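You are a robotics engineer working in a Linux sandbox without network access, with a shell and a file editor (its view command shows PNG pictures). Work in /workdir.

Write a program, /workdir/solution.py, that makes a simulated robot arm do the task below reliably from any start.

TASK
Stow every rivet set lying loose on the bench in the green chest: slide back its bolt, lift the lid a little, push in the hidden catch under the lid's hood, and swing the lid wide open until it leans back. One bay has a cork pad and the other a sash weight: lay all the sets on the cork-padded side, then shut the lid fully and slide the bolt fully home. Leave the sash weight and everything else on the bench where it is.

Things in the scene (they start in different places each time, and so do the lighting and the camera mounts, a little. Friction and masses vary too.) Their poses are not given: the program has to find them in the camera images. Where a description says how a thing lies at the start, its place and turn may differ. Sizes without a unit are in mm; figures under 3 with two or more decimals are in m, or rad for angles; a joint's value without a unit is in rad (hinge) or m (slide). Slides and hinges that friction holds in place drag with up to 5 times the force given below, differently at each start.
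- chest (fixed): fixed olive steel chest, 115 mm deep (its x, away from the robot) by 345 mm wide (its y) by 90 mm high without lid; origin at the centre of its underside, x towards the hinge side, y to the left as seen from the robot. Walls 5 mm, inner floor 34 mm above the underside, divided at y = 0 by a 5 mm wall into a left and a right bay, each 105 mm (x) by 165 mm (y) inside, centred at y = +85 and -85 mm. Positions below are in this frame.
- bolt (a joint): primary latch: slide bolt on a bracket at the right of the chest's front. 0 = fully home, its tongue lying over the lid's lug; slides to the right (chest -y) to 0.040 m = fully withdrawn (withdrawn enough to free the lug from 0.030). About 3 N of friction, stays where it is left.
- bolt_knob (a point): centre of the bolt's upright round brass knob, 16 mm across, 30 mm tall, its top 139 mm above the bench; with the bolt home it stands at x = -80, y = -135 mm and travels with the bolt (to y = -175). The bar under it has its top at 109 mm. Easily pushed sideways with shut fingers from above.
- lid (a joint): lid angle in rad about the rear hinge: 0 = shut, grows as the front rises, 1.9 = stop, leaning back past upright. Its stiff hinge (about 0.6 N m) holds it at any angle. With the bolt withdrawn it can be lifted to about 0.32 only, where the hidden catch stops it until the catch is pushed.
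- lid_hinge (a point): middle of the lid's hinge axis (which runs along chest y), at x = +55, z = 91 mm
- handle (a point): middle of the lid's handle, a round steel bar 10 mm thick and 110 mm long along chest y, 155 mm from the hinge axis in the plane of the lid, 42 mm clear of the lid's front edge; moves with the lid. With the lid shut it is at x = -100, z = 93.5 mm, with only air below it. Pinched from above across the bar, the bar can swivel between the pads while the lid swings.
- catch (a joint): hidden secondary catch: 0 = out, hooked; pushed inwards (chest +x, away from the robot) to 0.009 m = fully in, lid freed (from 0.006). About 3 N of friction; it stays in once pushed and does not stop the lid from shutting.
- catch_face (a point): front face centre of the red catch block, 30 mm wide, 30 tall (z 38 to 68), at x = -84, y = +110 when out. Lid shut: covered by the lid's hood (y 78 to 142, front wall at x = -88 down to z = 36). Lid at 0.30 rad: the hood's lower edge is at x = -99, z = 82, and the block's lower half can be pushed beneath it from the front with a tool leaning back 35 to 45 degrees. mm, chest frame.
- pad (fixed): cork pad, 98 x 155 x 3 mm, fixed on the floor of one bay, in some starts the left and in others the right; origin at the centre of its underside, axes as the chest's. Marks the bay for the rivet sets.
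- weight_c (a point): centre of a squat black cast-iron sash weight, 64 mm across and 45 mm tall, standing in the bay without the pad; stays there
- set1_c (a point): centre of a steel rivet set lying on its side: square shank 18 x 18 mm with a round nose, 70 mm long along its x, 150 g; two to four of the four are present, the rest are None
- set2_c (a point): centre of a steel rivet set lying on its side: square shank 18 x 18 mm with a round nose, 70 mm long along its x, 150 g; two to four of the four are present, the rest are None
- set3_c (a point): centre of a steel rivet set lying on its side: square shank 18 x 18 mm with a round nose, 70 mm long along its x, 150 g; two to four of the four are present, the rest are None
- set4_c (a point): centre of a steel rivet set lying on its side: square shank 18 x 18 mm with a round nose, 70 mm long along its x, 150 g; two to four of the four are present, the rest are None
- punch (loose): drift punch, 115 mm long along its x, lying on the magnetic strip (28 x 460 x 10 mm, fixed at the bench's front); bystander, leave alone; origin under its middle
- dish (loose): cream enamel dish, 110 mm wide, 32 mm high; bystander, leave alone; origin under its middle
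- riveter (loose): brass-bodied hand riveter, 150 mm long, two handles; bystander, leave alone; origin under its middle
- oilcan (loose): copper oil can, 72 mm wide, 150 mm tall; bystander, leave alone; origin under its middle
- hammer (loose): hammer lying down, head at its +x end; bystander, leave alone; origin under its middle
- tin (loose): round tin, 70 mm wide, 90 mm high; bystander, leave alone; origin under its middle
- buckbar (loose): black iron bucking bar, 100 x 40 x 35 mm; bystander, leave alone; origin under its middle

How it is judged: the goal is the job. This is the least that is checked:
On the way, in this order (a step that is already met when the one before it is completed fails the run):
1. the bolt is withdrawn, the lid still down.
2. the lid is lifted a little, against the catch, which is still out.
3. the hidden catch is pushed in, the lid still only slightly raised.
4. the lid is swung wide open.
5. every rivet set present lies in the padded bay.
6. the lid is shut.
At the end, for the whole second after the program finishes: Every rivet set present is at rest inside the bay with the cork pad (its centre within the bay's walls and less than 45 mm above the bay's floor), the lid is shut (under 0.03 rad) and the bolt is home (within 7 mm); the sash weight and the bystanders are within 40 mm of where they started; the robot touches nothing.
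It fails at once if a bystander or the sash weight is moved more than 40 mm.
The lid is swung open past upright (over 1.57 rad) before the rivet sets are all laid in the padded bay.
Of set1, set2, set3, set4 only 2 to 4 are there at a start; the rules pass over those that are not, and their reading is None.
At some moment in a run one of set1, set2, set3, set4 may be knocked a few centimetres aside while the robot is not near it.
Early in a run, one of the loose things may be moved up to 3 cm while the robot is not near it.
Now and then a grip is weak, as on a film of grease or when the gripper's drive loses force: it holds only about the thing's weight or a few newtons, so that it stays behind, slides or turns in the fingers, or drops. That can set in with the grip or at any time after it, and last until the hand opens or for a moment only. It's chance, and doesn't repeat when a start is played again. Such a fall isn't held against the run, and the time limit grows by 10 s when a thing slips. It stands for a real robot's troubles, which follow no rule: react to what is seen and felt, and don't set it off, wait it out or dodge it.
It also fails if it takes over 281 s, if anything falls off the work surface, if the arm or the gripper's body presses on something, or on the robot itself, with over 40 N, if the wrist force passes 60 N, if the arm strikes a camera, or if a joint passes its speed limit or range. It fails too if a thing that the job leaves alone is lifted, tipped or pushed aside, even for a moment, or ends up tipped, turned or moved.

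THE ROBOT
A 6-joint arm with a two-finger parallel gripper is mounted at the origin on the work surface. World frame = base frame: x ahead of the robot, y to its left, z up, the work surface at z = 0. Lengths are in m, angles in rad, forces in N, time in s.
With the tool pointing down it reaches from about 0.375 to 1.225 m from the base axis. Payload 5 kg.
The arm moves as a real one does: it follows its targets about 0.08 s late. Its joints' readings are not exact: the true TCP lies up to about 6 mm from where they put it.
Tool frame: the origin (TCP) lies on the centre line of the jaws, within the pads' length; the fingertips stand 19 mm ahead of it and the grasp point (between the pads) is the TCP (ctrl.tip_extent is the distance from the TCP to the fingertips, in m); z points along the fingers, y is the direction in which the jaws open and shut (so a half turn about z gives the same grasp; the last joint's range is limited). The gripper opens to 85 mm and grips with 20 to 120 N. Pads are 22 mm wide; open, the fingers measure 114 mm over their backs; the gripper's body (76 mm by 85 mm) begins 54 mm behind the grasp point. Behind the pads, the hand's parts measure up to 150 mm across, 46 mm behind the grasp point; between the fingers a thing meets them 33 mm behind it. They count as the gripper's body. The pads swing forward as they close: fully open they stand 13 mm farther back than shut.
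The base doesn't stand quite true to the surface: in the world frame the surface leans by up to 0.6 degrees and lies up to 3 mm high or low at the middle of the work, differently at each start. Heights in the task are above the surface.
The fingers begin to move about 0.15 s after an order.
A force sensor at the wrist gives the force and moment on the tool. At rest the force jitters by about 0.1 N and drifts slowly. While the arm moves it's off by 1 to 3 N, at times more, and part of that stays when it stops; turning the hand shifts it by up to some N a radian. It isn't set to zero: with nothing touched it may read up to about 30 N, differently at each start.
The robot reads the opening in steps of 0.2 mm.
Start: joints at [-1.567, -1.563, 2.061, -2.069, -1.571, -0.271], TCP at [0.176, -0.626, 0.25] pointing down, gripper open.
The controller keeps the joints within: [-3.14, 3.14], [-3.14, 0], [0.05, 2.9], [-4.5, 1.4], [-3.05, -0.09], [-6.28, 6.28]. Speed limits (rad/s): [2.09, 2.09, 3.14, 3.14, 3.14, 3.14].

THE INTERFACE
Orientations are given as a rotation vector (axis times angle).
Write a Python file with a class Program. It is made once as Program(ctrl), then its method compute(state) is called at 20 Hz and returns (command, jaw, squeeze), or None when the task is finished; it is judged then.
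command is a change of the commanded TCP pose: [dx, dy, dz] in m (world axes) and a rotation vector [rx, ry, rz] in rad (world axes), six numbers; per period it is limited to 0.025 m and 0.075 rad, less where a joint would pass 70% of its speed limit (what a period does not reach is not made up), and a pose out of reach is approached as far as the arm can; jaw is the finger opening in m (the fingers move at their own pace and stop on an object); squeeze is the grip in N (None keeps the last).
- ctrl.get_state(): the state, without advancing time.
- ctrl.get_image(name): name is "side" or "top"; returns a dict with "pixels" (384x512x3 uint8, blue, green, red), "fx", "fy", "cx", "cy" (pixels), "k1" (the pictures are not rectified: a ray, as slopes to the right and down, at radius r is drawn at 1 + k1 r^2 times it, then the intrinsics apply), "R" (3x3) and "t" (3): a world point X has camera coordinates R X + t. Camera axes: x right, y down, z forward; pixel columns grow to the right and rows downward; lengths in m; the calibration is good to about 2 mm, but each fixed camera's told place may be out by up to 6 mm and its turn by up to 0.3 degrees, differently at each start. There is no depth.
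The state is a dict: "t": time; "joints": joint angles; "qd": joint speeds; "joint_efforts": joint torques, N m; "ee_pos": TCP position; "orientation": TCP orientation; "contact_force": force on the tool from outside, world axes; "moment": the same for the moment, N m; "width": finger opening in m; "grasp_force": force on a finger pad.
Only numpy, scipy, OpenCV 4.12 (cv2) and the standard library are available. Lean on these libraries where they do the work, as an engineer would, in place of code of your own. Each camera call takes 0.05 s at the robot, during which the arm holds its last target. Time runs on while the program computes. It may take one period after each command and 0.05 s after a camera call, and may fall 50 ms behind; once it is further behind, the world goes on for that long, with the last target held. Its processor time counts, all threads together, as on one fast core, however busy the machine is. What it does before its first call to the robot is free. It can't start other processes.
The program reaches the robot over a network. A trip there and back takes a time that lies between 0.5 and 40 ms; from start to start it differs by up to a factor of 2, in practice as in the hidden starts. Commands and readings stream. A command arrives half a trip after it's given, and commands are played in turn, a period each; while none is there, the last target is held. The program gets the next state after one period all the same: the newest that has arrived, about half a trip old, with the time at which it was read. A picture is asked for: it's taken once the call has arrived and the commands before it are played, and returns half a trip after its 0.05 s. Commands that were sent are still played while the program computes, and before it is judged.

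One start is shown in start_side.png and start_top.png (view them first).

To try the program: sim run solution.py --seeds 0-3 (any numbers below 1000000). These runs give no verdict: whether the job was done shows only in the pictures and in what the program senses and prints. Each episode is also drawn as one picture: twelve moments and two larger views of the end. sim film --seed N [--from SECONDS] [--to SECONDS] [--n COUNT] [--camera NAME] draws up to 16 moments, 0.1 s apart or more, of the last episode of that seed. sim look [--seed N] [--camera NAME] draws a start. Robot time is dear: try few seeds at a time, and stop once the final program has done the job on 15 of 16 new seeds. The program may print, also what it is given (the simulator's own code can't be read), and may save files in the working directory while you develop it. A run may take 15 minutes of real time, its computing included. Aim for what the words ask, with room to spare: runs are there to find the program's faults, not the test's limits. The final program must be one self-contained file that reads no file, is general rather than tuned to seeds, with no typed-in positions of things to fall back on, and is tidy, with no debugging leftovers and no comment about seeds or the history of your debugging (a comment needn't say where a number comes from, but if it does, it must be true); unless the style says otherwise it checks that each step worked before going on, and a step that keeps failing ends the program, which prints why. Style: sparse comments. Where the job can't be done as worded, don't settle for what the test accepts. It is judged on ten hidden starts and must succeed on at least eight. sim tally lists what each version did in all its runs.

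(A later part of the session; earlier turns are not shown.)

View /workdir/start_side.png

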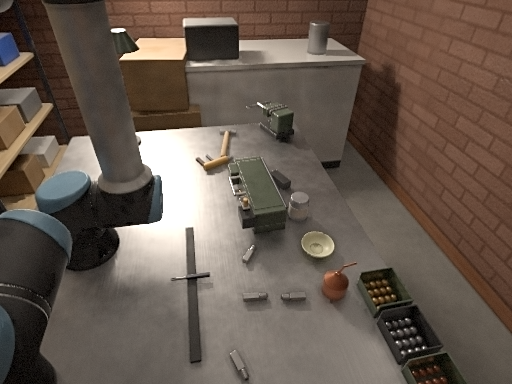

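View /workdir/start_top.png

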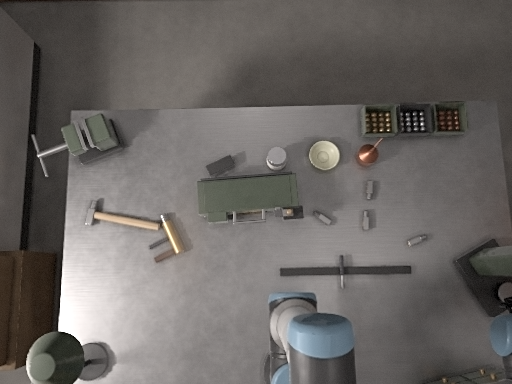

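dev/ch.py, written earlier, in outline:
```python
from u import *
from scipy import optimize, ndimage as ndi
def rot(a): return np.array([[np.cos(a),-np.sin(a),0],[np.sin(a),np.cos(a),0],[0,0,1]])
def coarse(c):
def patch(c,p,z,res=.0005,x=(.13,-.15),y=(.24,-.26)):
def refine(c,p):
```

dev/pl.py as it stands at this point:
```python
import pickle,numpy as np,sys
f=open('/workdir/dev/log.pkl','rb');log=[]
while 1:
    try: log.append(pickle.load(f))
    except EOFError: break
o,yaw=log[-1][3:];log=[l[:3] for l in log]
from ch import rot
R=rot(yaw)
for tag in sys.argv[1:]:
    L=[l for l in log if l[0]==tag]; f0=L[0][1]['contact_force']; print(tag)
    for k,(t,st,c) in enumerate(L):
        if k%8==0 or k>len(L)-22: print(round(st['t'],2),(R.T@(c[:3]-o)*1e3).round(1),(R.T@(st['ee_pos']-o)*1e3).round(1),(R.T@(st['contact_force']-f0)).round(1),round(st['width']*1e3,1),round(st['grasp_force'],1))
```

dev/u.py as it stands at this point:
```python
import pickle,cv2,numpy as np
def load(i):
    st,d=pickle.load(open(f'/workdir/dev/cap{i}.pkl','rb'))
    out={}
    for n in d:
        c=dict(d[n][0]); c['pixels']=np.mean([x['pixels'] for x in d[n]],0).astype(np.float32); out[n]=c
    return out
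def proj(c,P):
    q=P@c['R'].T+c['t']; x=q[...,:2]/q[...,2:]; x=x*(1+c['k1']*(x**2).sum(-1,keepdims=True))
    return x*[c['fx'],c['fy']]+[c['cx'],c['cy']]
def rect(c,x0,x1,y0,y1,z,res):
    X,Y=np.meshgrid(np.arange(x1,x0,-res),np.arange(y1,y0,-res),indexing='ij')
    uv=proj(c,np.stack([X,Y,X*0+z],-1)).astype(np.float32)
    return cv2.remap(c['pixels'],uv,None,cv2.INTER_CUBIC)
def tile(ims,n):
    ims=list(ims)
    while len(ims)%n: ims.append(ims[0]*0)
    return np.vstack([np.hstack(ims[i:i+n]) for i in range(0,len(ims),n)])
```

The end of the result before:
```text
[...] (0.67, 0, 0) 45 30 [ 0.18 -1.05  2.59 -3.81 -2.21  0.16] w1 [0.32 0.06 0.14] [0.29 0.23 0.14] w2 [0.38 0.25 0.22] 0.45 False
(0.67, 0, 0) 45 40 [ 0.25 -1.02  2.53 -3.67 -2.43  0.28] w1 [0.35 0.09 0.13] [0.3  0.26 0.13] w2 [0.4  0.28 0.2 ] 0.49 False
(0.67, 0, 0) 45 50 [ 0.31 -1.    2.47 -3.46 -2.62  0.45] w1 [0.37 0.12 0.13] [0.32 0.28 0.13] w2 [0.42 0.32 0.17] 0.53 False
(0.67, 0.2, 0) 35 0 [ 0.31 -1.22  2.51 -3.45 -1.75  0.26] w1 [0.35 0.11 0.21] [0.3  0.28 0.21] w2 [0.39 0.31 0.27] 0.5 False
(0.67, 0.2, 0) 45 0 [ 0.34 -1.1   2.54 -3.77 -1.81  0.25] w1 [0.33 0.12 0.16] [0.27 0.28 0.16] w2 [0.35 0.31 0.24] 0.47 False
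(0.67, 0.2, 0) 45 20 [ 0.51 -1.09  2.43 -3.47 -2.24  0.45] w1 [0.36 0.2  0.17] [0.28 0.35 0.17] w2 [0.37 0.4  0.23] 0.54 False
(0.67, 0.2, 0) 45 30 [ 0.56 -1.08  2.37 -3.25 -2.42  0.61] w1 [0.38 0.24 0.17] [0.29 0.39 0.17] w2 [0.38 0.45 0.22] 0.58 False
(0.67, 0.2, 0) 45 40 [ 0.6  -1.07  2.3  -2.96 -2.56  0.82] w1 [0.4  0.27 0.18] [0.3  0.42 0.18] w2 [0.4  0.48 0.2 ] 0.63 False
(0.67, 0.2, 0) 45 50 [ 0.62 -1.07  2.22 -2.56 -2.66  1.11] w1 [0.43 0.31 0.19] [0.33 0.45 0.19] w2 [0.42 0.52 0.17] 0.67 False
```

```bash
cd /workdir; cat > dev/motion.py <<'E'
class Failure(Exception):
    pass


class Arm:
    """Motions as generators, one yield per period. A pose is x, y, z, yaw, pitch, roll in the chest frame."""

    def __init__(self, state, origin, yaw):
        self.state = state
        self.origin, self.axes = np.array(origin), turn(yaw)
        hand = self.axes.T @ Rotation.from_rotvec(state["orientation"]).as_matrix() @ TOOL_DOWN
        self.pose = np.r_[self.position, Rotation.from_matrix(hand).as_euler("ZYX")]
        self.sent = self.pose.copy()
        self.jaw, self.squeeze = self.width, 60.0

    @property
    def position(self):
        return (self.state["ee_pos"] * 1000 - self.origin) @ self.axes

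    @property
    def force(self):
        return self.state["contact_force"] @ self.axes

    @property
    def width(self):
        return self.state["width"] * 1000

    def command(self):
        shift = self.axes @ (self.pose - self.sent)[:3] / 1000
        spin = Rotation.from_matrix(tool_axes(self.pose[3:]) @ tool_axes(self.sent[3:]).T).as_rotvec()
        self.sent = self.pose.copy()
        return np.r_[shift, self.axes @ spin], self.jaw / 1000, self.squeeze

    def shift_frame(self, shift):
        self.origin = self.origin + self.axes @ shift
        self.pose[:3] -= shift
        self.sent[:3] -= shift

    def wait(self, seconds):
        for _ in range(round(seconds / DT)):
            yield

    def move(self, *goals, speed=450.0, overlap=0.3):
        """Smooth legs through the goals (poses or positions), each starting before the last has ended."""
        start = last = self.pose.copy()
        legs, end, spare = [], 0.0, 0.0
        for goal in goals:
            goal = np.r_[goal, last[len(goal):]]
            step, last = goal - last, goal
            length = np.linalg.norm(step[:3])
            span = max(1.57 * length / speed, np.sqrt(length / 300), 1.57 * np.linalg.norm(step[3:]) / 1.1, 2 * DT)
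            begin = end - min(spare, overlap * span)
            legs.append((begin, span, step))
            end, spare = begin + span, overlap * span
        for t in np.arange(DT, end + DT, DT):
            self.pose = start + sum(s * (1 - np.cos(np.pi * np.clip((t - b) / d, 0, 1))) / 2 for b, d, s in legs)
            yield

    def move_by(self, shift, **options):
        yield from self.move(self.pose[:3] + shift, **options)

    def tare(self):
        yield from self.wait(0.2)
        readings = []
        for _ in range(3):
            readings.append(self.force)
            yield
        return np.mean(readings, 0)

    def feel(self, direction, distance, speed, limit=3.0, zero=None):
        """Creep until resisted, then back off; returns where that was, or None."""
        direction = np.asarray(direction, float)
        if zero is None:
            zero = yield from self.tare()
        steps = int(np.ceil(distance / speed / DT))
        for i in range(steps + 3):
            if i < steps:
                self.pose[:3] += direction * distance / steps
            yield
            if (zero - self.force) @ direction > limit:
                contact = self.position
                self.pose[:3] -= direction * 4
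                yield from self.wait(0.1)
                return contact
        return None

    def set_jaw(self, opening):
        self.jaw = opening
        yield from self.wait(0.25 + abs(opening - self.width) / 110)
E
cat > dev/head.py <<'E'
import numpy as np, cv2
from scipy.spatial.transform import Rotation
DT=.05
TOOL_DOWN=np.diag([1.,-1,-1])
def turn(a): return Rotation.from_euler('z',a).as_matrix()
def tool_axes(angles): return Rotation.from_euler('ZYX',angles).as_matrix()@TOOL_DOWN
def on_lid(points,angle):
    c,s=np.cos(angle),np.sin(angle); h=np.array([55,0,91.])
    return h+(np.asarray(points,float)-h)@np.array([[c,0,-s],[0,1,0],[s,0,c]])
HANDLE=(-100,0,93.5)
E
cat > dev/body2.py <<'E'
import sys,pickle; sys.path.insert(0,'/workdir/dev')
import ch
class Program:
    def __init__(s,ctrl):
        s.c=ctrl; s.ims={}; s.snap('start'); c=dict(s.ims['start']['top']); c['pixels']=c['pixels'].astype(np.float32)
        p=ch.refine(c,np.array(ch.coarse(c)[1:])); s.name='%d_%d'%(p[0]*100,p[1]*100); print(s.name)
        s.arm=Arm(ctrl.get_state(),np.r_[p[:2]*1000,0],p[2]); s.g=s.run(); s.tag=''; s.f=open(f'/workdir/dev/log{s.name}.pkl','wb')
    def snap(s,n):
        s.ims[n]={k:s.c.get_image(k) for k in ('top','side')}
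        if hasattr(s,'name'): pickle.dump(s.ims,open(f'/workdir/dev/ims{s.name}.pkl','wb'))
    def compute(s,st):
        a=s.arm; a.state=st; pickle.dump((s.tag,st['t'],a.pose.copy(),a.position,a.force,a.width,st['grasp_force'],st['joints']),s.f); s.f.flush()
        try: next(s.g)
        except StopIteration: return None
        return a.command()
    def pinch(s,th):
        a=s.arm; h=on_lid(HANDLE,th); a.jaw=36; a.squeeze=40
        yield from a.move([*h+(0,0,55),-np.pi/2,0,0]); yield from a.move(h-(0,0,2),speed=100)
        s.zero=yield from a.tare(); s.tag='pinch'
        for i in range(28):
            a.jaw=max(a.jaw-2,0); a.pose[0]+=.025*(a.force-s.zero)[0]; yield
        print('pinch',th,a.position-h,a.width)
    def swing(s,th,stages):
        a=s.arm; off=a.pose[:3]-on_lid(HANDLE,th); rate=0; hist=[]; s.tag='swing%.1f'%stages[-1][0]
        for k,(goal,v) in enumerate(stages):
            sg=np.sign(goal-th); nxt=stages[k+1][1] if k+1<len(stages) else 0
            while (goal-th)*sg>0:
                rate=min(v,rate+DT*1.0,np.sqrt(max(nxt,.03)**2+2*.8*abs(goal-th))); th+=sg*rate*DT
                rad=np.array([-np.cos(th),0,np.sin(th)]); tan=sg*np.array([np.sin(th),0,np.cos(th)]); f=a.force-s.zero
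                off+=rad*(f@rad)*(.008+.014*rad[0]**2); a.pose[:3]=on_lid(HANDLE,th)+off; yield
                hist.append(-f@tan)
                if len(hist)>14 and hist[-1]>np.median(hist[-14:-3])+6 and rate<.07:
                    print('stop',th,hist[-1],off); a.pose[:3]-=tan*3; yield from a.wait(.3); return th
        print('end',th,hist[-1],off); return th
    def release(s):
        s.tag='';yield from s.arm.set_jaw(36); yield from s.arm.move_by((0,0,55))
    def park(s,n):
        a=s.arm; p=(np.array([260,-440,0])-a.origin)@a.axes; z=max(a.pose[2],200)
        yield from a.move([-200,a.pose[1],z],[p[0],p[1],220,-1,0,0]); yield from a.wait(.2); s.snap(n)
        yield from a.move([-200,0,z])
    def run(s):
        a=s.arm; a.jaw=0
        yield from a.move([-20,100,220,0,0,0],[-20,100,128])
        p=yield from a.feel((0,0,-1),28,4); print('lid',p); a.shift_frame(np.array([0,0,p[2]-115]))
        yield from a.move([-20,100,135],[-125,110,135],[-125,110,105])
        p=yield from a.feel((1,0,0),50,12); print('hood',p); a.shift_frame(np.array([p[0]+101,0,0]))
        yield from a.move([-105,110,135],[-20,208,135],[-20,208,105])
        p=yield from a.feel((0,-1,0),50,12); print('left',p); a.shift_frame(np.array([0,p[1]-183,0]))
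        yield from a.move([-20,190,180],[-20,-195,180],[-20,-195,105],overlap=.1)
        p=yield from a.feel((0,1,0),50,12); print('right',p)
        yield from a.move([-20,-195,180],[-80,-105,180],[-80,-105,139],overlap=.1)
        s.tag='bolt';z=yield from a.tare()
        p=yield from a.feel((0,-1,0),44,30,26,z); p=yield from a.feel((0,-1,0),20,10,22,z);print('bolt',p);s.tag=''
        yield from a.move_by((0,0,40))
        yield from s.pinch(0); th=yield from s.swing(0,[(.25,.25),(.45,.05)]); yield from s.release(); a.jaw=0; a.squeeze=100
        yield from s.park('ajar')
        e=[0,-np.pi/4,-.7]; ax=tool_axes(e)[:,2]; st=np.array([-116,116,50])
        yield from a.move([*(st-ax*90+(0,0,60)),*e],st-ax*50,st,overlap=.15); s.tag='catch'
        p=yield from a.feel((1,0,0),26,8,20); print('catch',p); s.tag=''
        yield from a.move(st,st-ax*50,st-ax*90+(0,0,60),overlap=.15)
        yield from a.move([-140,60,200,-1,0,0])
        yield from s.pinch(.31); th=yield from s.swing(.31,[(.38,.05),(1.0,.5)]); yield from s.release(); yield from s.park('mid')
        yield from s.pinch(1.); th=yield from s.swing(1.,[(1.82,.5),(1.96,.05)]); yield from s.release(); yield from s.park('open')
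        yield from s.pinch(1.89); th=yield from s.swing(1.89,[(.4,.5),(.07,.2),(-.1,.05)]); yield from s.release(); a.jaw=0; a.squeeze=100
        yield from a.move([-100,0,180],[-80,-205,180,0,0,0],[-80,-205,139],overlap=.1);s.tag='home';z=yield from a.tare()
        p=yield from a.feel((0,1,0),44,30,26,z); p=yield from a.feel((0,1,0),20,10,22,z);print('home',p);s.tag=''
        yield from a.move_by((0,0,40))
E
cat dev/head.py dev/motion.py dev/body2.py > dev/exp2.py; sim run dev/exp2.py --seeds 8
cat > dev/pl.py <<'E'
import pickle,numpy as np,sys
np.set_printoptions(suppress=True,linewidth=200)
f=open(f'/workdir/dev/log{sys.argv[1]}.pkl','rb');log=[]
while 1:
    try: log.append(pickle.load(f))
    except EOFError: break
n=int(sys.argv[2])
for tag in sys.argv[3:]:
    if '-' in tag[1:] and tag[0].isdigit(): a,b=map(float,tag.split('-')); L=[l for l in log if a<=l[1]<=b]
    else: L=[l for l in log if l[0]==tag]
    if not L: continue
    f0=L[0][4]; print(tag)
    for k,l in enumerate(L):
        if k%n==0 or k>len(L)-12: print(round(l[1],2),l[2].round(2)[3:],l[2][:3].round(1),l[3].round(1),(l[4]-f0).round(1),round(l[5],1),round(l[6],1))
E
```

```text
seed 8: ran (89.33 s, 0.11 s of it while the program computed)
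  peaks (forces smoothed over 0.04 s; joint_speed as a share of its limit): {'wrist_N': 42.49, 'joint_speed': 0.52}
  printed:
    52_4
    lid [-19.99675179  99.99838312 118.79936847]
    hood [-99.99195384 110.00219804 104.99669371]
    left [-20.00873233 189.56093132 105.00043301]
    right [ -20.00116815 -189.72563273  105.03296717]
    bolt [ -80.07808849 -159.89686738  138.64128643]
    pinch 0 [-0.02032272 -0.01791578 -1.93576552] 8.901
    stop 0.3497367599808223 21.09885636543624 [ 0.30379844  0.         -1.98998365]
    catch [-93.70729637 115.74427555  49.79630311]
    pinch 0.31 [ 0.07299541 -0.00500945 -1.9211933 ] 8.901
    end 1.001090123865328 9.794039226261964 [-1.66442076  0.          0.01975695]
    pinch 1.0 [-1.70240462 -0.07603823 -1.73133311] 8.901
    stop 1.927202203469818 16.066379540940865 [-2.3753074   0.          2.23527931]
    pinch 1.89 [ 0.12430876 -0.00767346 -1.91368758] 8.901
    stop -0.04122780625388558 21.410208461062677 [-1.12472573  0.         -1.20993336]
    home [ -79.83198484 -159.62952706  139.50980913]
seed 8 drawn, picture: /workdir/pics/film_27_8.png
1 run
```

```bash
cd /workdir/dev; python3 pl.py 52_4 5 bolt swing0.5 catch swing1.0 swing2.0 swing-0.1 home; cat > sh.py <<'E'
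import pickle,cv2,numpy as np,sys
from u import tile
I=pickle.load(open(f'ims{sys.argv[1]}.pkl','rb'));o=[]
for n in sys.argv[2:]:
    o+=[cv2.resize(I[n]['top']['pixels'][130:280,160:360],None,fx=4,fy=4,interpolation=cv2.INTER_CUBIC),cv2.resize(I[n]['side']['pixels'][110:260,150:350],None,fx=4,fy=4,interpolation=cv2.INTER_CUBIC)]
cv2.imwrite('a.png',255*(tile(o,2)/255)**.75)
E
python3 sh.py 52_4 ajar mid open 2>/dev/null
```

View /workdir/dev/a.png

View /workdir/pics/film_27_8.png

```text
bolt
18.0 [0. 0. 0.] [ -80. -105.  139.] [ -80.3 -104.8  140.7] [0. 0. 0.] 0.0 0.0
18.25 [0. 0. 0.] [ -80. -105.  139.] [ -80. -105.  139.] [ 0.3 -0.1  1.4] 0.0 0.0
18.5 [0. 0. 0.] [ -80.  -110.9  139. ] [ -80. -108.  139.] [0.3 0.1 1.6] 0.0 0.0
18.75 [0. 0. 0.] [ -80.  -118.2  139. ] [ -80.  -115.3  139. ] [ 0.4 -0.1  1.3] 0.0 0.0
19.0 [0. 0. 0.] [ -80.  -125.5  139. ] [ -80.  -122.1  138.8] [ 0.5 11.   5.8] -0.0 5.5
19.25 [0. 0. 0.] [ -80.  -132.9  139. ] [ -80.  -129.4  138.8] [ 0.6 11.3  5.5] -0.0 5.5
19.5 [0. 0. 0.] [ -80.  -140.2  139. ] [ -80.  -136.8  138.8] [ 0.6 11.1  5.7] -0.0 5.5
19.75 [0. 0. 0.] [ -80.  -147.5  139. ] [ -80.  -144.1  138.8] [ 0.2 11.1  6.2] -0.0 5.5
20.0 [0. 0. 0.] [ -80.  -149.5  139. ] [ -80.  -148.5  138.8] [ 0.2 10.8  6.2] -0.0 5.4
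20.25 [0. 0. 0.] [ -80. -152.  139.] [ -80.  -150.5  138.8] [ 0.5 10.7  6.1] -0.0 5.5
20.5 [0. 0. 0.] [ -80.  -154.5  139. ] [ -80.  -153.   138.8] [ 0.1 10.8  6.3] -0.0 5.5
20.75 [0. 0. 0.] [ -80. -157.  139.] [ -80.  -155.5  138.8] [ 0.2 10.9  6.2] -0.0 5.5
20.85 [0. 0. 0.] [ -80. -158.  139.] [ -80.  -156.5  138.8] [ 0.3 10.8  6.5] -0.0 5.5
20.9 [0. 0. 0.] [ -80.  -158.5  139. ] [ -80.  -157.   138.8] [ 0.4 10.9  6.4] -0.0 5.5
20.95 [0. 0. 0.] [ -80. -159.  139.] [ -80.  -157.5  138.8] [ 0.3 10.8  6.3] -0.0 5.5
21.0 [0. 0. 0.] [ -80.  -159.5  139. ] [ -80.  -158.   138.8] [ 0.1 10.7  6.4] -0.0 5.5
21.05 [0. 0. 0.] [ -80. -160.  139.] [ -80.  -158.5  138.8] [ 0.1 10.9  6.4] -0.0 5.5
21.1 [0. 0. 0.] [ -80.  -160.5  139. ] [ -80.  -159.   138.8] [-0.  12.3  6.5] -0.0 6.3
21.15 [0. 0. 0.] [ -80. -161.  139.] [ -80.1 -159.3  138.8] [ 0.5 16.9  8.6] -0.0 8.6
21.2 [0. 0. 0.] [ -80.  -161.5  139. ] [ -80.1 -159.6  138.7] [ 0.6 21.2 10.5] -0.0 10.8
21.25 [0. 0. 0.] [ -80. -162.  139.] [ -80.1 -159.9  138.6] [ 0.6 25.3 12.5] -0.0 12.9
21.3 [0. 0. 0.] [ -80. -158.  139.] [ -80.1 -160.1  138.6] [ 0.5 29.1 14.5] -0.0 15.1
21.35 [0. 0. 0.] [ -80. -158.  139.] [ -80.  -159.3  138.7] [-0.3 16.7 11.9] -0.0 8.5
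swing0.5
26.7 [-1.57  0.    0.  ] [-100.1    0.    91.9] [-100.    -0.    91.6] [0. 0. 0.] 8.9 39.2
26.95 [-1.57  0.    0.  ] [-99.4   0.   99.2] [-100.     0.1   95.4] [  3.5  -2.2 -10.8] 8.9 38.8
27.2 [-1.57  0.    0.  ] [-98.2   0.  108.9] [-99.4   0.1 104.5] [ -0.   -3.9 -12.3] 8.9 38.7
27.45 [-1.57  0.    0.  ] [-96.6   0.  118.4] [-98.2   0.2 113.9] [ -2.8  -3.5 -12. ] 8.9 38.8
27.7 [-1.57  0.    0.  ] [-94.7   0.  127.6] [-96.4   0.2 123.3] [ -4.2  -3.6 -11.4] 8.9 38.8
27.95 [-1.57  0.    0.  ] [-94.    0.  130.9] [-95.1   0.2 129.2] [ -3.4  -2.8 -11.5] 8.9 38.8
28.2 [-1.57  0.    0.  ] [-93.5   0.  132.8] [-94.6   0.2 131.2] [ -2.5  -2.9 -11.7] 8.7 38.7
28.45 [-1.57  0.    0.  ] [-93.    0.  134.6] [-94.1   0.2 133. ] [ -3.1  -2.6 -11.5] 8.7 38.7
28.7 [-1.57  0.    0.  ] [-92.4   0.  136.5] [-93.6   0.2 134.9] [ -3.3  -2.6 -11.5] 8.7 38.7
28.95 [-1.57  0.    0.  ] [-91.9   0.  138.3] [-93.1   0.2 136.7] [ -3.2  -2.4 -11.3] 8.7 38.7
29.2 [-1.57  0.    0.  ] [-91.3   0.  140.2] [-92.5   0.3 138.6] [ -4.1  -2.  -11. ] 8.7 38.7
29.45 [-1.57  0.    0.  ] [-90.7   0.  142. ] [-91.9   0.3 140.4] [ -3.6  -2.4 -11.5] 8.7 38.7
29.6 [-1.57  0.    0.  ] [-90.3   0.  143.1] [-91.5   0.3 141.5] [ -4.   -2.3 -11.1] 8.7 38.7
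29.65 [-1.57  0.    0.  ] [-90.2   0.  143.5] [-91.4   0.3 141.8] [ -2.8  -2.7 -13.7] 8.7 38.7
29.7 [-1.57  0.    0.  ] [-90.    0.  143.9] [-91.4   0.3 142.1] [ -0.2  -3.5 -18.7] 8.7 38.6
29.75 [-1.57  0.    0.  ] [-89.8   0.  144.2] [-91.3   0.3 142.3] [  2.7  -4.7 -24.9] 8.7 38.5
29.8 [-1.57  0.    0.  ] [-89.5   0.  144.5] [-91.3   0.3 142.5] [  3.4  -5.8 -28.3] 8.7 38.5
29.85 [-1.57  0.    0.  ] [-90.5   0.  141.7] [-91.2   0.4 142.7] [  2.1  -6.7 -30.1] 8.7 38.4
29.9 [-1.57  0.    0.  ] [-90.5   0.  141.7] [-91.2   0.2 142.2] [-12.3  -2.1   0.6] 8.7 41.8
29.95 [-1.57  0.    0.  ] [-90.5   0.  141.7] [-91.3   0.2 141.4] [-17.1  -0.4   7.3] 8.7 42.7
30.0 [-1.57  0.    0.  ] [-90.5   0.  141.7] [-91.4   0.2 141.1] [-17.2  -0.7   7.5] 8.7 42.7
30.05 [-1.57  0.    0.  ] [-90.5   0.  141.7] [-91.5   0.2 141. ] [-17.5  -0.5   7.8] 8.7 42.7
30.1 [-1.57  0.    0.  ] [-90.5   0.  141.7] [-91.5   0.2 141. ] [-17.5  -0.4   7.6] 8.7 42.7
catch
38.15 [ 0.   -0.79 -0.7 ] [-116.  116.   50.] [-116.9  117.1   50.7] [0. 0. 0.] 0.0 0.0
38.4 [ 0.   -0.79 -0.7 ] [-116.  116.   50.] [-116.   116.    49.9] [-1.3  1.1  0.8] 0.0 0.0
38.65 [ 0.   -0.79 -0.7 ] [-114.4  116.    50. ] [-115.2  116.    50. ] [-1.2  1.3  0.7] 0.0 0.0
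38.9 [ 0.   -0.79 -0.7 ] [-112.4  116.    50. ] [-113.2  116.    50. ] [-1.5  0.9  0.6] 0.0 0.0
39.15 [ 0.   -0.79 -0.7 ] [-110.4  116.    50. ] [-111.2  116.    50. ] [-1.4  1.3  0.8] 0.0 0.0
39.4 [ 0.   -0.79 -0.7 ] [-108.4  116.    50. ] [-109.2  116.    50. ] [-1.4  1.1  0.7] 0.0 0.0
39.65 [ 0.   -0.79 -0.7 ] [-106.4  116.    50. ] [-107.2  116.    50. ] [-1.5  0.9  0.5] 0.0 0.0
39.9 [ 0.   -0.79 -0.7 ] [-104.4  116.    50. ] [-105.2  116.    50. ] [-1.5  1.3  0.3] 0.0 0.0
40.15 [ 0.   -0.79 -0.7 ] [-102.4  116.    50. ] [-103.5  115.9   49.9] [-8.7  2.8  2.4] -0.0 3.6
40.4 [ 0.   -0.79 -0.7 ] [-100.4  116.    50. ] [-101.6  115.9   49.9] [-8.6  3.1  2.3] -0.0 3.6
40.65 [ 0.   -0.79 -0.7 ] [-98.4 116.   50. ] [-99.6 115.9  49.9] [-8.6  3.1  2.7] -0.0 3.6
40.9 [ 0.   -0.79 -0.7 ] [-96.4 116.   50. ] [-97.6 115.9  49.9] [-8.6  3.3  2.7] -0.0 3.6
41.05 [ 0.   -0.79 -0.7 ] [-95.2 116.   50. ] [-96.4 115.9  49.9] [-8.6  3.3  2.5] -0.0 3.6
41.1 [ 0.   -0.79 -0.7 ] [-94.8 116.   50. ] [-96.  115.9  49.9] [-8.6  3.   2.8] -0.0 3.6
41.15 [ 0.   -0.79 -0.7 ] [-94.4 116.   50. ] [-95.6 115.9  49.9] [-8.6  3.1  2.5] -0.0 3.6
41.2 [ 0.   -0.79 -0.7 ] [-94. 116.  50.] [-95.2 115.9  49.9] [-8.7  3.3  2.5] -0.0 3.6
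41.25 [ 0.   -0.79 -0.7 ] [-93.6 116.   50. ] [-94.8 115.9  49.9] [-8.7  3.4  2.4] -0.0 3.6
41.3 [ 0.   -0.79 -0.7 ] [-93.2 116.   50. ] [-94.4 115.9  49.9] [-11.4   3.9   2.8] -0.0 5.0
41.35 [ 0.   -0.79 -0.7 ] [-92.8 116.   50. ] [-94.2 115.8  49.9] [-15.1   5.3   4.2] -0.0 6.9
41.4 [ 0.   -0.79 -0.7 ] [-92.4 116.   50. ] [-93.9 115.8  49.8] [-18.6   6.7   5.5] -0.0 8.7
41.45 [ 0.   -0.79 -0.7 ] [-92. 116.  50.] [-93.7 115.7  49.8] [-22.3   8.4   7. ] -0.0 10.5
41.5 [ 0.   -0.79 -0.7 ] [-96. 116.  50.] [-93.5 115.7  49.8] [-25.4   9.6   8.4] -0.0 12.4
41.55 [ 0.   -0.79 -0.7 ] [-96. 116.  50.] [-94.5 115.8  49.8] [-11.6   5.6   4.7] -0.0 5.2
swing1.0
48.35 [-1.57  0.    0.  ] [-91.7   0.  139. ] [-91.8  -0.  138.7] [0. 0. 0.] 8.9 38.9
48.6 [-1.57  0.    0.  ] [-90.6   0.  140.7] [-91.5   0.1 139.6] [-0.4 -2.5 -9.8] 8.9 39.0
48.85 [-1.57  0.    0.  ] [-89.9   0.  142.5] [-90.9   0.1 141.1] [-4.1 -3.7 -8.8] 8.9 39.2
49.1 [-1.57  0.    0.  ] [-89.2   0.  144.3] [-90.3   0.1 142.9] [-3.1 -3.3 -9.6] 8.9 39.1
49.35 [-1.57  0.    0.  ] [-88.5   0.  146.1] [-89.6   0.2 144.7] [-3.8 -3.3 -9.6] 8.9 39.1
49.6 [-1.57  0.    0.  ] [-87.8   0.  147.9] [-88.9   0.2 146.4] [ -4.   -3.4 -10.1] 8.9 39.1
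49.85 [-1.57  0.    0.  ] [-86.1   0.  151.8] [-88.1   0.2 148.6] [ -4.   -3.8 -10.7] 8.9 39.0
50.1 [-1.57  0.    0.  ] [-80.1   0.  164. ] [-84.2   0.2 157.2] [-9.3 -3.9 -9. ] 8.9 39.1
50.35 [-1.57  0.    0.  ] [-70.2   0.  180.6] [-75.6   0.3 173. ] [-14.3  -1.7  -4.1] 8.9 39.1
50.6 [-1.57  0.    0.  ] [-58.3   0.  195.9] [-64.5   0.3 189. ] [-14.5   0.5  -3.3] 8.9 39.0
50.85 [-1.57  0.    0.  ] [-44.7   0.  209.7] [-51.4   0.4 203.4] [-14.1   2.5   0.1] 8.9 39.0
50.9 [-1.57  0.    0.  ] [-41.9   0.  212.1] [-48.6   0.4 206.1] [-15.9   2.7   0.2] 8.9 39.0
50.95 [-1.57  0.    0.  ] [-39.4   0.  214.2] [-45.8   0.4 208.7] [-15.4   3.5   0.4] 8.9 39.0
51.0 [-1.57  0.    0.  ] [-37.1   0.  216. ] [-43.    0.4 211.1] [-15.4   3.9   0.9] 8.9 39.0
51.05 [-1.57  0.    0.  ] [-35.    0.  217.7] [-40.5   0.4 213.2] [-14.8   4.1   1.4] 8.9 39.0
51.1 [-1.57  0.    0.  ] [-33.2   0.  219.1] [-38.2   0.4 215.1] [-14.1   4.9   1.2] 8.9 39.0
51.15 [-1.57  0.    0.  ] [-31.6   0.  220.3] [-36.1   0.5 216.8] [-13.6   5.    0.4] 8.9 39.0
51.2 [-1.57  0.    0.  ] [-30.3   0.  221.2] [-34.3   0.5 218.2] [-12.7   4.9  -0.6] 8.9 38.9
51.25 [-1.57  0.    0.  ] [-29.3   0.  222. ] [-32.7   0.5 219.4] [-12.4   5.3  -0.8] 8.9 38.9
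51.3 [-1.57  0.    0.  ] [-28.6   0.  222.6] [-31.4   0.5 220.3] [-11.8   5.   -1.1] 8.9 38.9
51.35 [-1.57  0.    0.  ] [-28.2   0.  222.9] [-30.4   0.5 221. ] [-11.    4.9  -2.3] 8.7 38.8
swing2.0
60.16 [-1.57  0.    0.  ] [-28.3   0.  221. ] [-28.4  -0.1 221.1] [0. 0. 0.] 8.9 39.5
60.41 [-1.57  0.    0.  ] [-21.8   0.  225.1] [-25.9   0.  222.5] [-15.2  -1.2   2.3] 8.9 39.9
60.66 [-1.57  0.    0.  ] [ -6.6   0.  232.9] [-14.2   0.1 229.1] [-18.    0.2   5.4] 8.9 40.1
60.91 [-1.57  0.    0.  ] [ 11.5   0.  239.8] [  3.8   0.1 237.2] [-17.1   3.   10.1] 8.9 40.0
61.16 [-1.57  0.    0.  ] [ 30.3   0.  244.4] [ 22.6   0.2 243. ] [-15.3   5.5  12.2] 8.9 39.6
61.41 [-1.57  0.    0.  ] [ 49.6   0.  246.5] [ 41.8   0.2 246.2] [-13.    5.6   9.5] 8.9 39.5
61.66 [-1.57  0.    0.  ] [ 68.9   0.  246. ] [ 61.1   0.3 246.5] [-11.7   5.5   8.5] 8.9 39.6
61.91 [-1.57  0.    0.  ] [ 85.1   0.  243.7] [ 79.4   0.3 244.8] [-10.4   5.7   5.8] 8.7 39.4
62.16 [-1.57  0.    0.  ] [ 92.9   0.  242.1] [ 90.3   0.3 242.4] [-9.6  5.6  3.9] 8.7 39.5
62.41 [-1.57  0.    0.  ] [ 94.9   0.  241.6] [ 93.7   0.3 241.6] [-10.1   5.3   2.7] 8.7 39.5
62.66 [-1.57  0.    0.  ] [ 96.8   0.  241.2] [ 95.6   0.3 241.1] [-9.8  5.7  2.5] 8.7 39.4
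62.91 [-1.57  0.    0.  ] [ 98.6   0.  240.7] [ 97.5   0.3 240.7] [-10.    5.5   2.5] 8.7 39.3
63.16 [-1.57  0.    0.  ] [100.5   0.  240.2] [ 99.3   0.4 240.2] [-10.    5.6   3.2] 8.7 39.3
63.41 [-1.57  0.    0.  ] [102.4   0.  239.7] [101.2   0.4 239.7] [-10.1   5.3   2.9] 8.7 39.2
63.66 [-1.57  0.    0.  ] [104.2   0.  239.1] [103.1   0.4 239.1] [-9.8  5.4  2.7] 8.7 39.2
63.91 [-1.57  0.    0.  ] [106.1   0.  238.6] [104.9   0.4 238.6] [-9.8  5.3  2.5] 8.7 39.1
64.11 [-1.57  0.    0.  ] [107.6   0.  238.1] [106.4   0.4 238.1] [-9.7  5.5  2.7] 8.7 39.1
64.16 [-1.57  0.    0.  ] [107.9   0.  238. ] [106.8   0.4 238. ] [-9.8  5.7  2.9] 8.7 39.1
64.21 [-1.57  0.    0.  ] [108.3   0.  237.8] [107.2   0.4 237.9] [-9.6  5.9  3. ] 8.7 39.0
64.26 [-1.57  0.    0.  ] [108.7   0.  237.7] [107.5   0.4 237.7] [-15.2   5.7   9.8] 8.7 39.9
64.31 [-1.57  0.    0.  ] [109.    0.  237.6] [107.7   0.4 237.7] [-24.4   6.1  15.2] 8.7 40.6
64.36 [-1.57  0.    0.  ] [106.2   0.  238.7] [107.8   0.4 237.6] [-31.1   6.1  20.9] 8.9 41.4
64.41 [-1.57  0.    0.  ] [106.2   0.  238.7] [107.3   0.3 237.9] [-2.6  5.  -4. ] 8.7 38.7
64.46 [-1.57  0.    0.  ] [106.2   0.  238.7] [106.5   0.3 238.2] [ 0.7  3.9 -7.4] 8.7 38.9
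64.51 [-1.57  0.    0.  ] [106.2   0.  238.7] [106.2   0.3 238.3] [ 1.2  4.  -7. ] 8.7 38.9
64.56 [-1.57  0.    0.  ] [106.2   0.  238.7] [106.1   0.3 238.3] [ 1.3  4.2 -6.9] 8.7 38.9
64.61 [-1.57  0.    0.  ] [106.2   0.  238.7] [106.1   0.3 238.3] [ 1.4  4.3 -6.8] 8.7 39.0
swing-0.1
73.86 [-1.57  0.    0.  ] [105.7   0.  235.5] [106.1  -0.  235.5] [0. 0. 0.] 8.9 39.0
74.11 [-1.57  0.    0.  ] [ 98.3   0.  237.8] [102.5  -0.1 236.7] [ 7.1 -0.8 -5.2] 8.9 38.8
74.36 [-1.57  0.    0.  ] [ 81.7   0.  241.5] [ 89.5  -0.1 240.4] [ 9.4 -0.8 -3.6] 8.9 38.9
74.61 [-1.57  0.    0.  ] [ 62.4   0.  243.7] [ 70.9  -0.2 243.9] [10.  -1.2  2.7] 8.9 39.0
74.86 [-1.57  0.    0.  ] [ 43.1   0.  243.6] [ 51.9  -0.3 245.2] [ 9.2 -0.8  8.2] 8.9 39.1
75.11 [-1.57  0.    0.  ] [ 23.8   0.  241.2] [ 32.7  -0.3 243.9] [ 7.4 -1.2  7.1] 8.9 39.5
75.36 [-1.57  0.    0.  ] [  5.1   0.  236.4] [ 13.6  -0.4 239.9] [ 6.9 -2.7  4.8] 8.9 39.4
75.61 [-1.57  0.    0.  ] [-12.9   0.  229.1] [ -4.9  -0.4 233.4] [ 6.3 -3.9  4.9] 8.9 39.7
75.86 [-1.57  0.    0.  ] [-29.8   0.  219.7] [-22.3  -0.5 224.8] [ 5.8 -4.2  5.1] 8.9 39.7
76.11 [-1.57  0.    0.  ] [-45.3   0.  208.2] [-38.4  -0.5 214. ] [ 4.9 -5.6  6.4] 8.9 39.9
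76.36 [-1.57  0.    0.  ] [-59.3   0.  194.8] [-53.   -0.6 201.3] [ 5.4 -6.4  5.7] 8.9 40.1
76.61 [-1.57  0.    0.  ] [-71.5   0.  179.7] [-65.8  -0.6 186.9] [ 4.6 -6.6  6.4] 8.9 40.6
76.86 [-1.57  0.    0.  ] [-81.4   0.  163.6] [-76.8  -0.7 170.9] [ 3.3 -8.5  6.3] 8.9 41.1
77.11 [-1.57  0.    0.  ] [-86.9   0.  152.2] [-84.2  -0.8 157. ] [ 3.7 -9.7  6.1] 8.9 41.6
77.36 [-1.57  0.    0.  ] [-89.8   0.  145. ] [-87.7  -0.8 148.8] [  1.  -10.9   6.9] 8.9 41.9
77.61 [-1.57  0.    0.  ] [-92.5   0.  137.7] [-90.5  -0.8 141.6] [  1.4 -10.9   7.2] 8.9 42.1
77.86 [-1.57  0.    0.  ] [-94.7   0.  130.3] [-92.9  -0.8 134.2] [  1.1 -11.8   6.8] 8.9 42.4
78.11 [-1.57  0.    0.  ] [-96.7   0.  122.8] [-95.   -0.9 126.7] [  0.8 -12.    6.7] 8.9 42.6
78.36 [-1.57  0.    0.  ] [-98.2   0.  115.2] [-96.7  -0.9 119.1] [ -0.1 -12.9   6.7] 8.9 42.9
78.61 [-1.57  0.    0.  ] [-99.5   0.  107.6] [-98.1  -0.9 111.5] [ -0.8 -13.1   6.9] 8.9 43.1
78.86 [-1.57  0.    0.  ] [-100.     0.   102.5] [-99.   -0.9 104.6] [  0.  -13.5   6.7] 8.9 43.3
79.11 [-1.57  0.    0.  ] [-100.3    0.   100.6] [-99.3  -0.9 102.3] [ -0.4 -13.5   6.9] 8.9 43.4
79.36 [-1.57  0.    0.  ] [-100.5    0.    98.7] [-99.4  -0.9 100.3] [ -0.4 -13.3   6.9] 8.9 43.4
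79.61 [-1.57  0.    0.  ] [-100.6    0.    96.8] [-99.6  -0.9  98.4] [ -0.3 -13.    6.9] 8.9 43.4
79.86 [-1.57  0.    0.  ] [-100.7    0.    94.8] [-99.7  -0.9  96.5] [ -0.8 -13.5   6.8] 8.9 43.5
80.11 [-1.57  0.    0.  ] [-100.8    0.    92.9] [-99.8  -0.9  94.5] [ -0.6 -13.6   7. ] 8.9 43.6
80.36 [-1.57  0.    0.  ] [-100.9    0.    90.9] [-99.9  -1.   92.6] [ -0.8 -13.7   6.5] 8.9 43.6
80.61 [-1.57  0.    0.  ] [-100.9    0.    89. ] [-100.    -1.    90.6] [ -0.7 -13.4   6.8] 8.9 43.7
80.81 [-1.57  0.    0.  ] [-100.9    0.    87.5] [-100.    -1.    89.1] [ -0.7 -13.9   6.7] 8.9 43.8
80.86 [-1.57  0.    0.  ] [-100.9    0.    87.1] [-100.    -1.    88.7] [ -0.7 -13.7   6.6] 8.9 43.8
80.91 [-1.57  0.    0.  ] [-100.9    0.    86.7] [-100.    -1.    88.3] [ -1.2 -13.9   8.4] 8.9 44.0
80.96 [-1.57  0.    0.  ] [-100.9    0.    86.3] [-100.   -1.   88.] [ -8.2 -12.1  20.4] 8.9 45.3
81.01 [-1.57  0.    0.  ] [-101.1    0.    85.9] [-99.9  -1.   87.7] [-15.1 -10.1  32.2] 8.9 46.7
81.06 [-1.57  0.    0.  ] [-101.2    0.    88.9] [-99.9  -1.1  87.5] [-19.6  -8.2  42.2] 8.9 47.9
81.11 [-1.57  0.    0.  ] [-101.2    0.    88.9] [-100.1   -1.    88.1] [  2.  -13.    0.3] 8.9 43.4
81.16 [-1.57  0.    0.  ] [-101.2    0.    88.9] [-100.2   -0.9   89.1] [  9.3 -15.6  -8.1] 8.9 42.6
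81.21 [-1.57  0.    0.  ] [-101.2    0.    88.9] [-100.2   -0.9   89.5] [  9.8 -15.5  -8.3] 8.9 42.6
81.26 [-1.57  0.    0.  ] [-101.2    0.    88.9] [-100.2   -0.9   89.7] [ 10.5 -15.4  -8.7] 8.9 42.6
81.31 [-1.57  0.    0.  ] [-101.2    0.    88.9] [-100.2   -0.9   89.7] [ 10.9 -15.5  -8.6] 8.9 42.6
home
85.21 [0. 0. 0.] [ -80. -205.  139.] [ -80.2 -204.8  140.9] [0. 0. 0.] 0.0 0.0
85.46 [0. 0. 0.] [ -80. -205.  139.] [ -80. -205.  139.] [ 0.6 -0.5  1.6] 0.0 0.0
85.71 [0. 0. 0.] [ -80.  -199.1  139. ] [ -80. -202.  139.] [ 0.3 -0.   1.8] 0.0 0.0
85.96 [0. 0. 0.] [ -80.  -191.8  139. ] [ -79.9 -195.3  139.3] [ -0.6 -11.2  -1.6] -0.0 5.4
86.21 [0. 0. 0.] [ -80.  -184.5  139. ] [ -79.9 -188.   139.3] [ -0.9 -11.3  -1.7] -0.0 5.4
86.46 [0. 0. 0.] [ -80.  -177.1  139. ] [ -79.9 -180.7  139.3] [ -0.4 -11.8  -1.6] -0.0 5.4
86.71 [0. 0. 0.] [ -80.  -169.8  139. ] [ -79.9 -173.3  139.3] [ -0.3 -11.1  -1.4] -0.0 5.4
86.96 [0. 0. 0.] [ -80.  -162.5  139. ] [ -79.9 -166.   139.3] [ -0.8 -11.8  -1.3] -0.0 5.4
87.11 [0. 0. 0.] [ -80. -161.  139.] [ -79.9 -162.1  139.3] [ -0.5 -11.   -1.4] -0.0 5.4
87.16 [0. 0. 0.] [ -80. -161.  139.] [ -79.9 -161.7  139.3] [ -0.5 -11.1  -1.4] -0.0 5.3
87.21 [0. 0. 0.] [ -80.  -160.5  139. ] [ -79.9 -161.6  139.3] [ -0.5 -11.2  -1.4] -0.0 5.3
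87.26 [0. 0. 0.] [ -80. -160.  139.] [ -79.9 -161.4  139.3] [ -0.6 -11.4  -1.4] -0.0 5.4
87.31 [0. 0. 0.] [ -80.  -159.5  139. ] [ -79.9 -161.1  139.3] [ -0.7 -11.4  -1.4] -0.0 5.4
87.36 [0. 0. 0.] [ -80. -159.  139.] [ -79.9 -160.6  139.3] [ -0.7 -11.3  -1.6] -0.0 5.4
87.41 [0. 0. 0.] [ -80.  -158.5  139. ] [ -79.9 -160.2  139.3] [ -1.1 -15.4  -1.6] -0.0 7.4
87.46 [0. 0. 0.] [ -80. -158.  139.] [ -79.9 -159.9  139.4] [ -1.7 -19.   -2.7] -0.0 9.3
87.51 [0. 0. 0.] [ -80.  -157.5  139. ] [ -79.8 -159.6  139.5] [ -1.8 -23.   -3.5] -0.0 11.2
87.56 [0. 0. 0.] [ -80.  -161.5  139. ] [ -79.8 -159.4  139.6] [ -2.2 -26.2  -4.7] -0.0 13.1
87.61 [0. 0. 0.] [ -80.  -161.5  139. ] [ -79.9 -160.3  139.5] [ -1.2 -14.2  -5.5] -0.0 6.8
```

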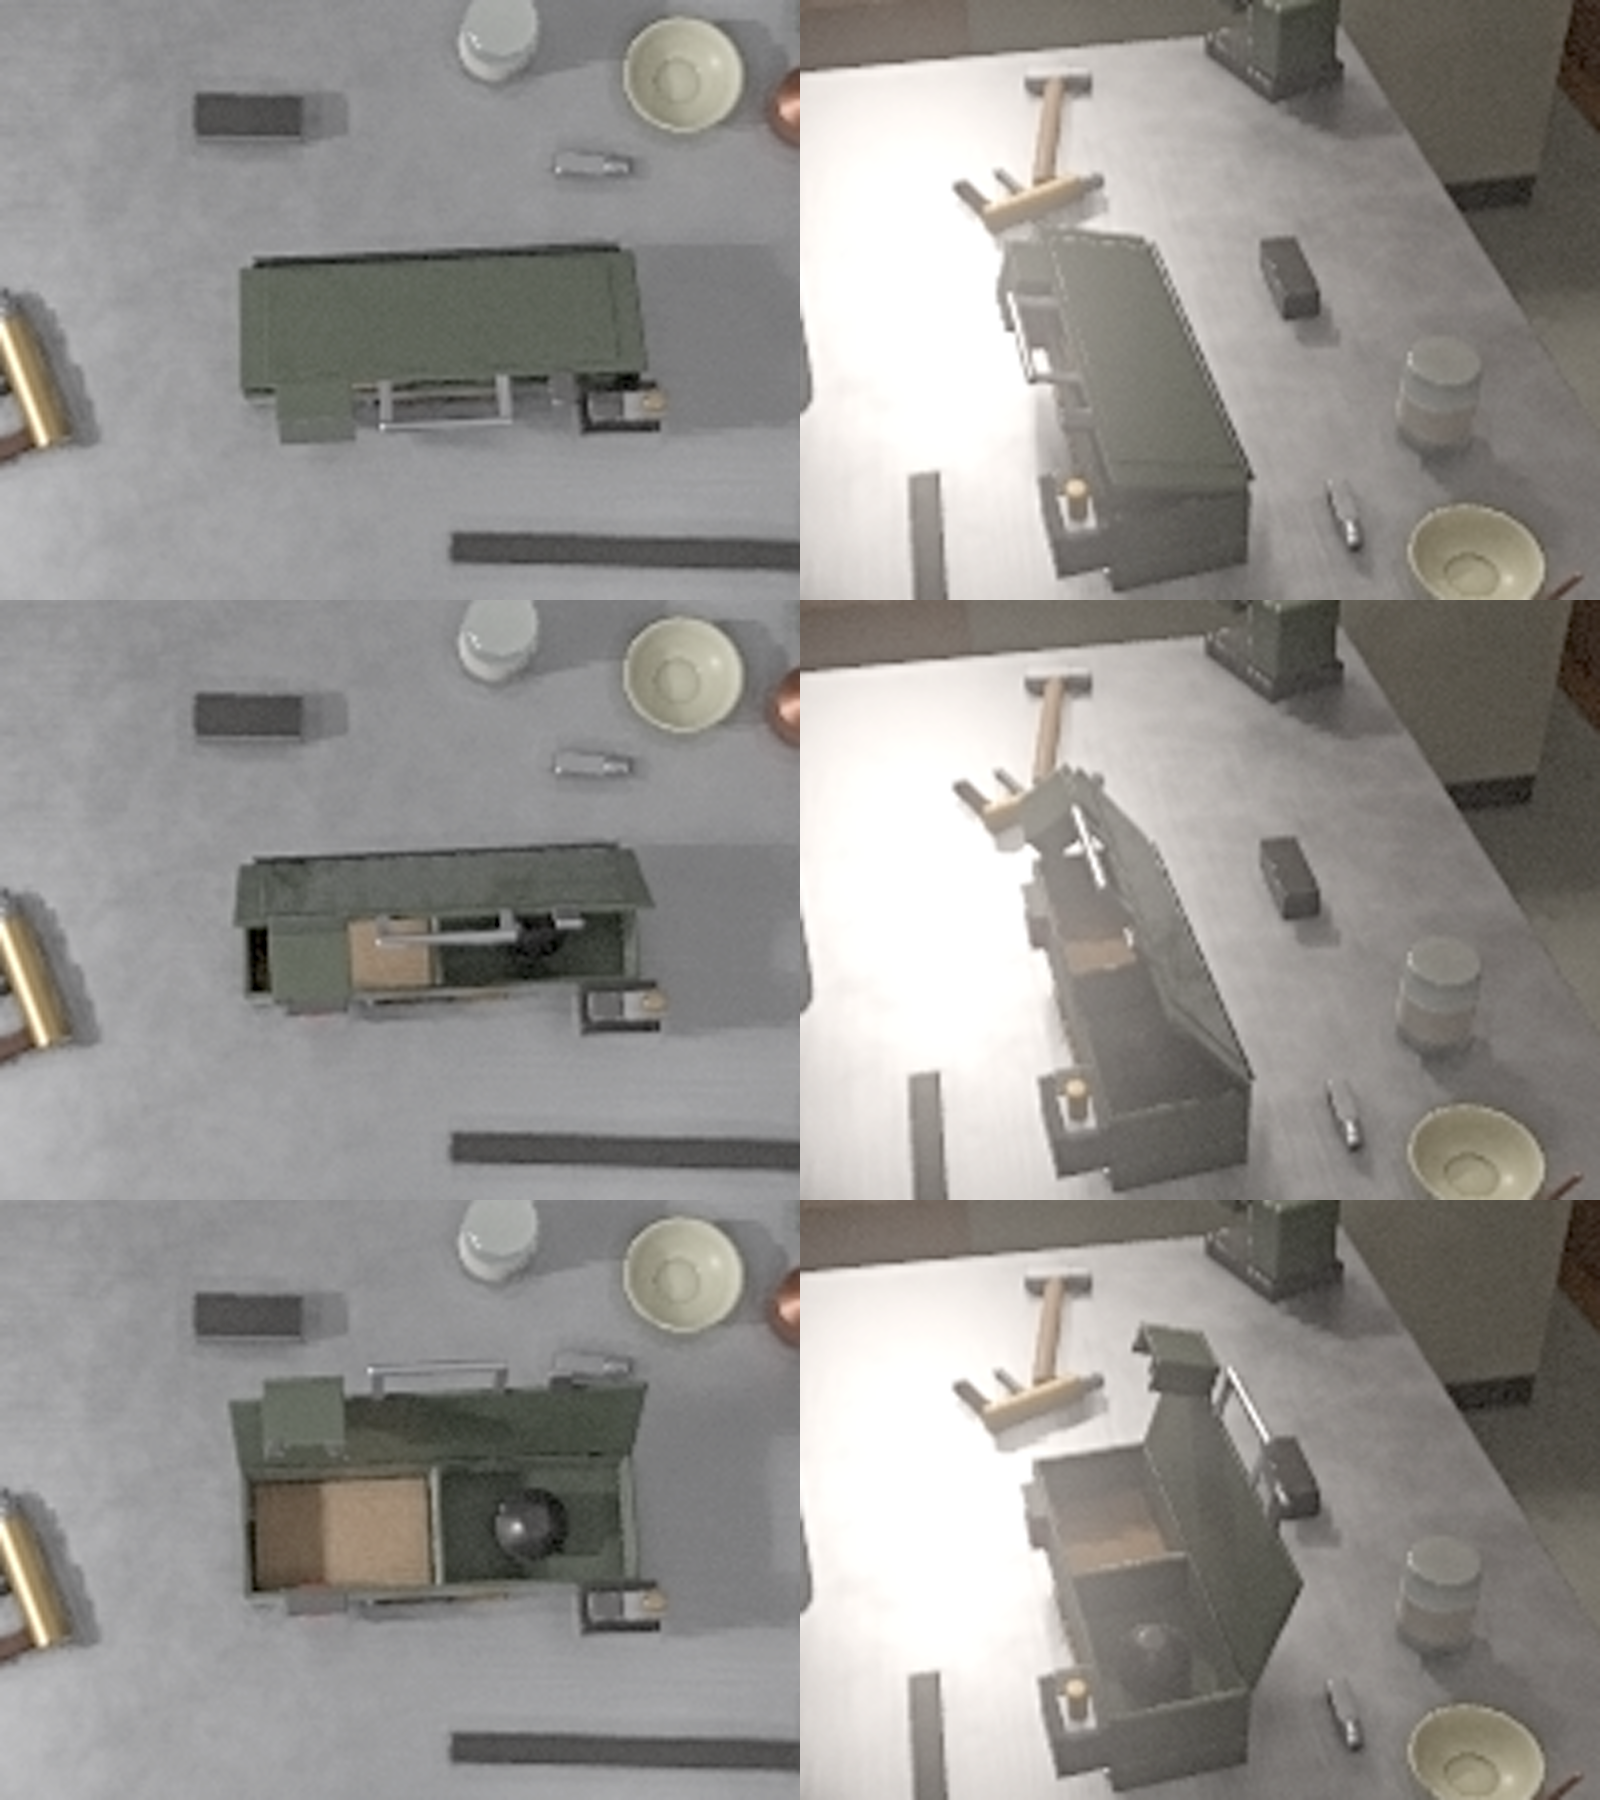

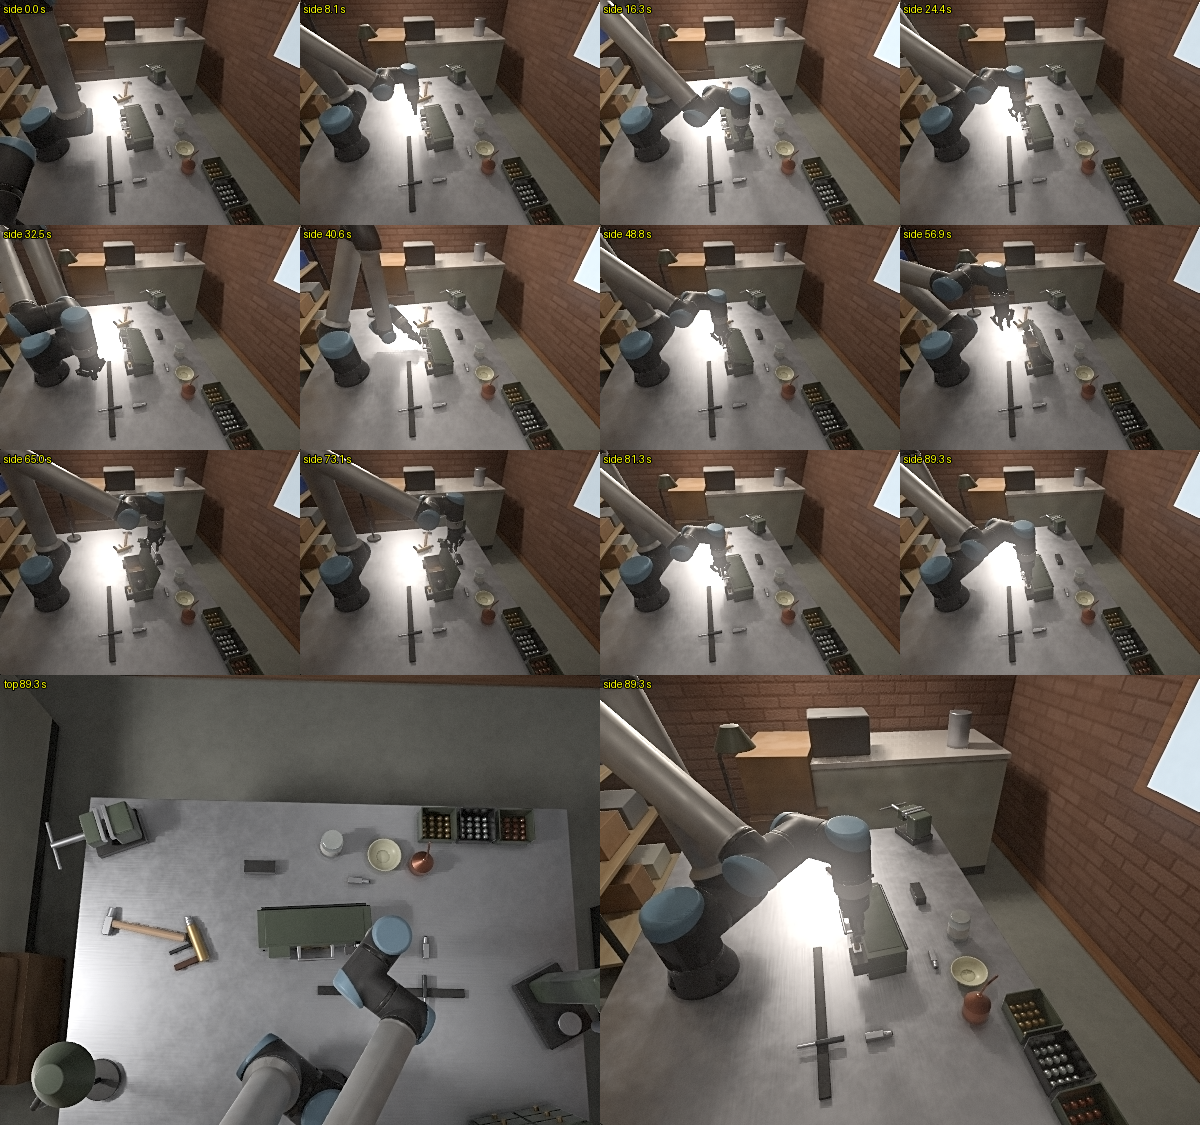

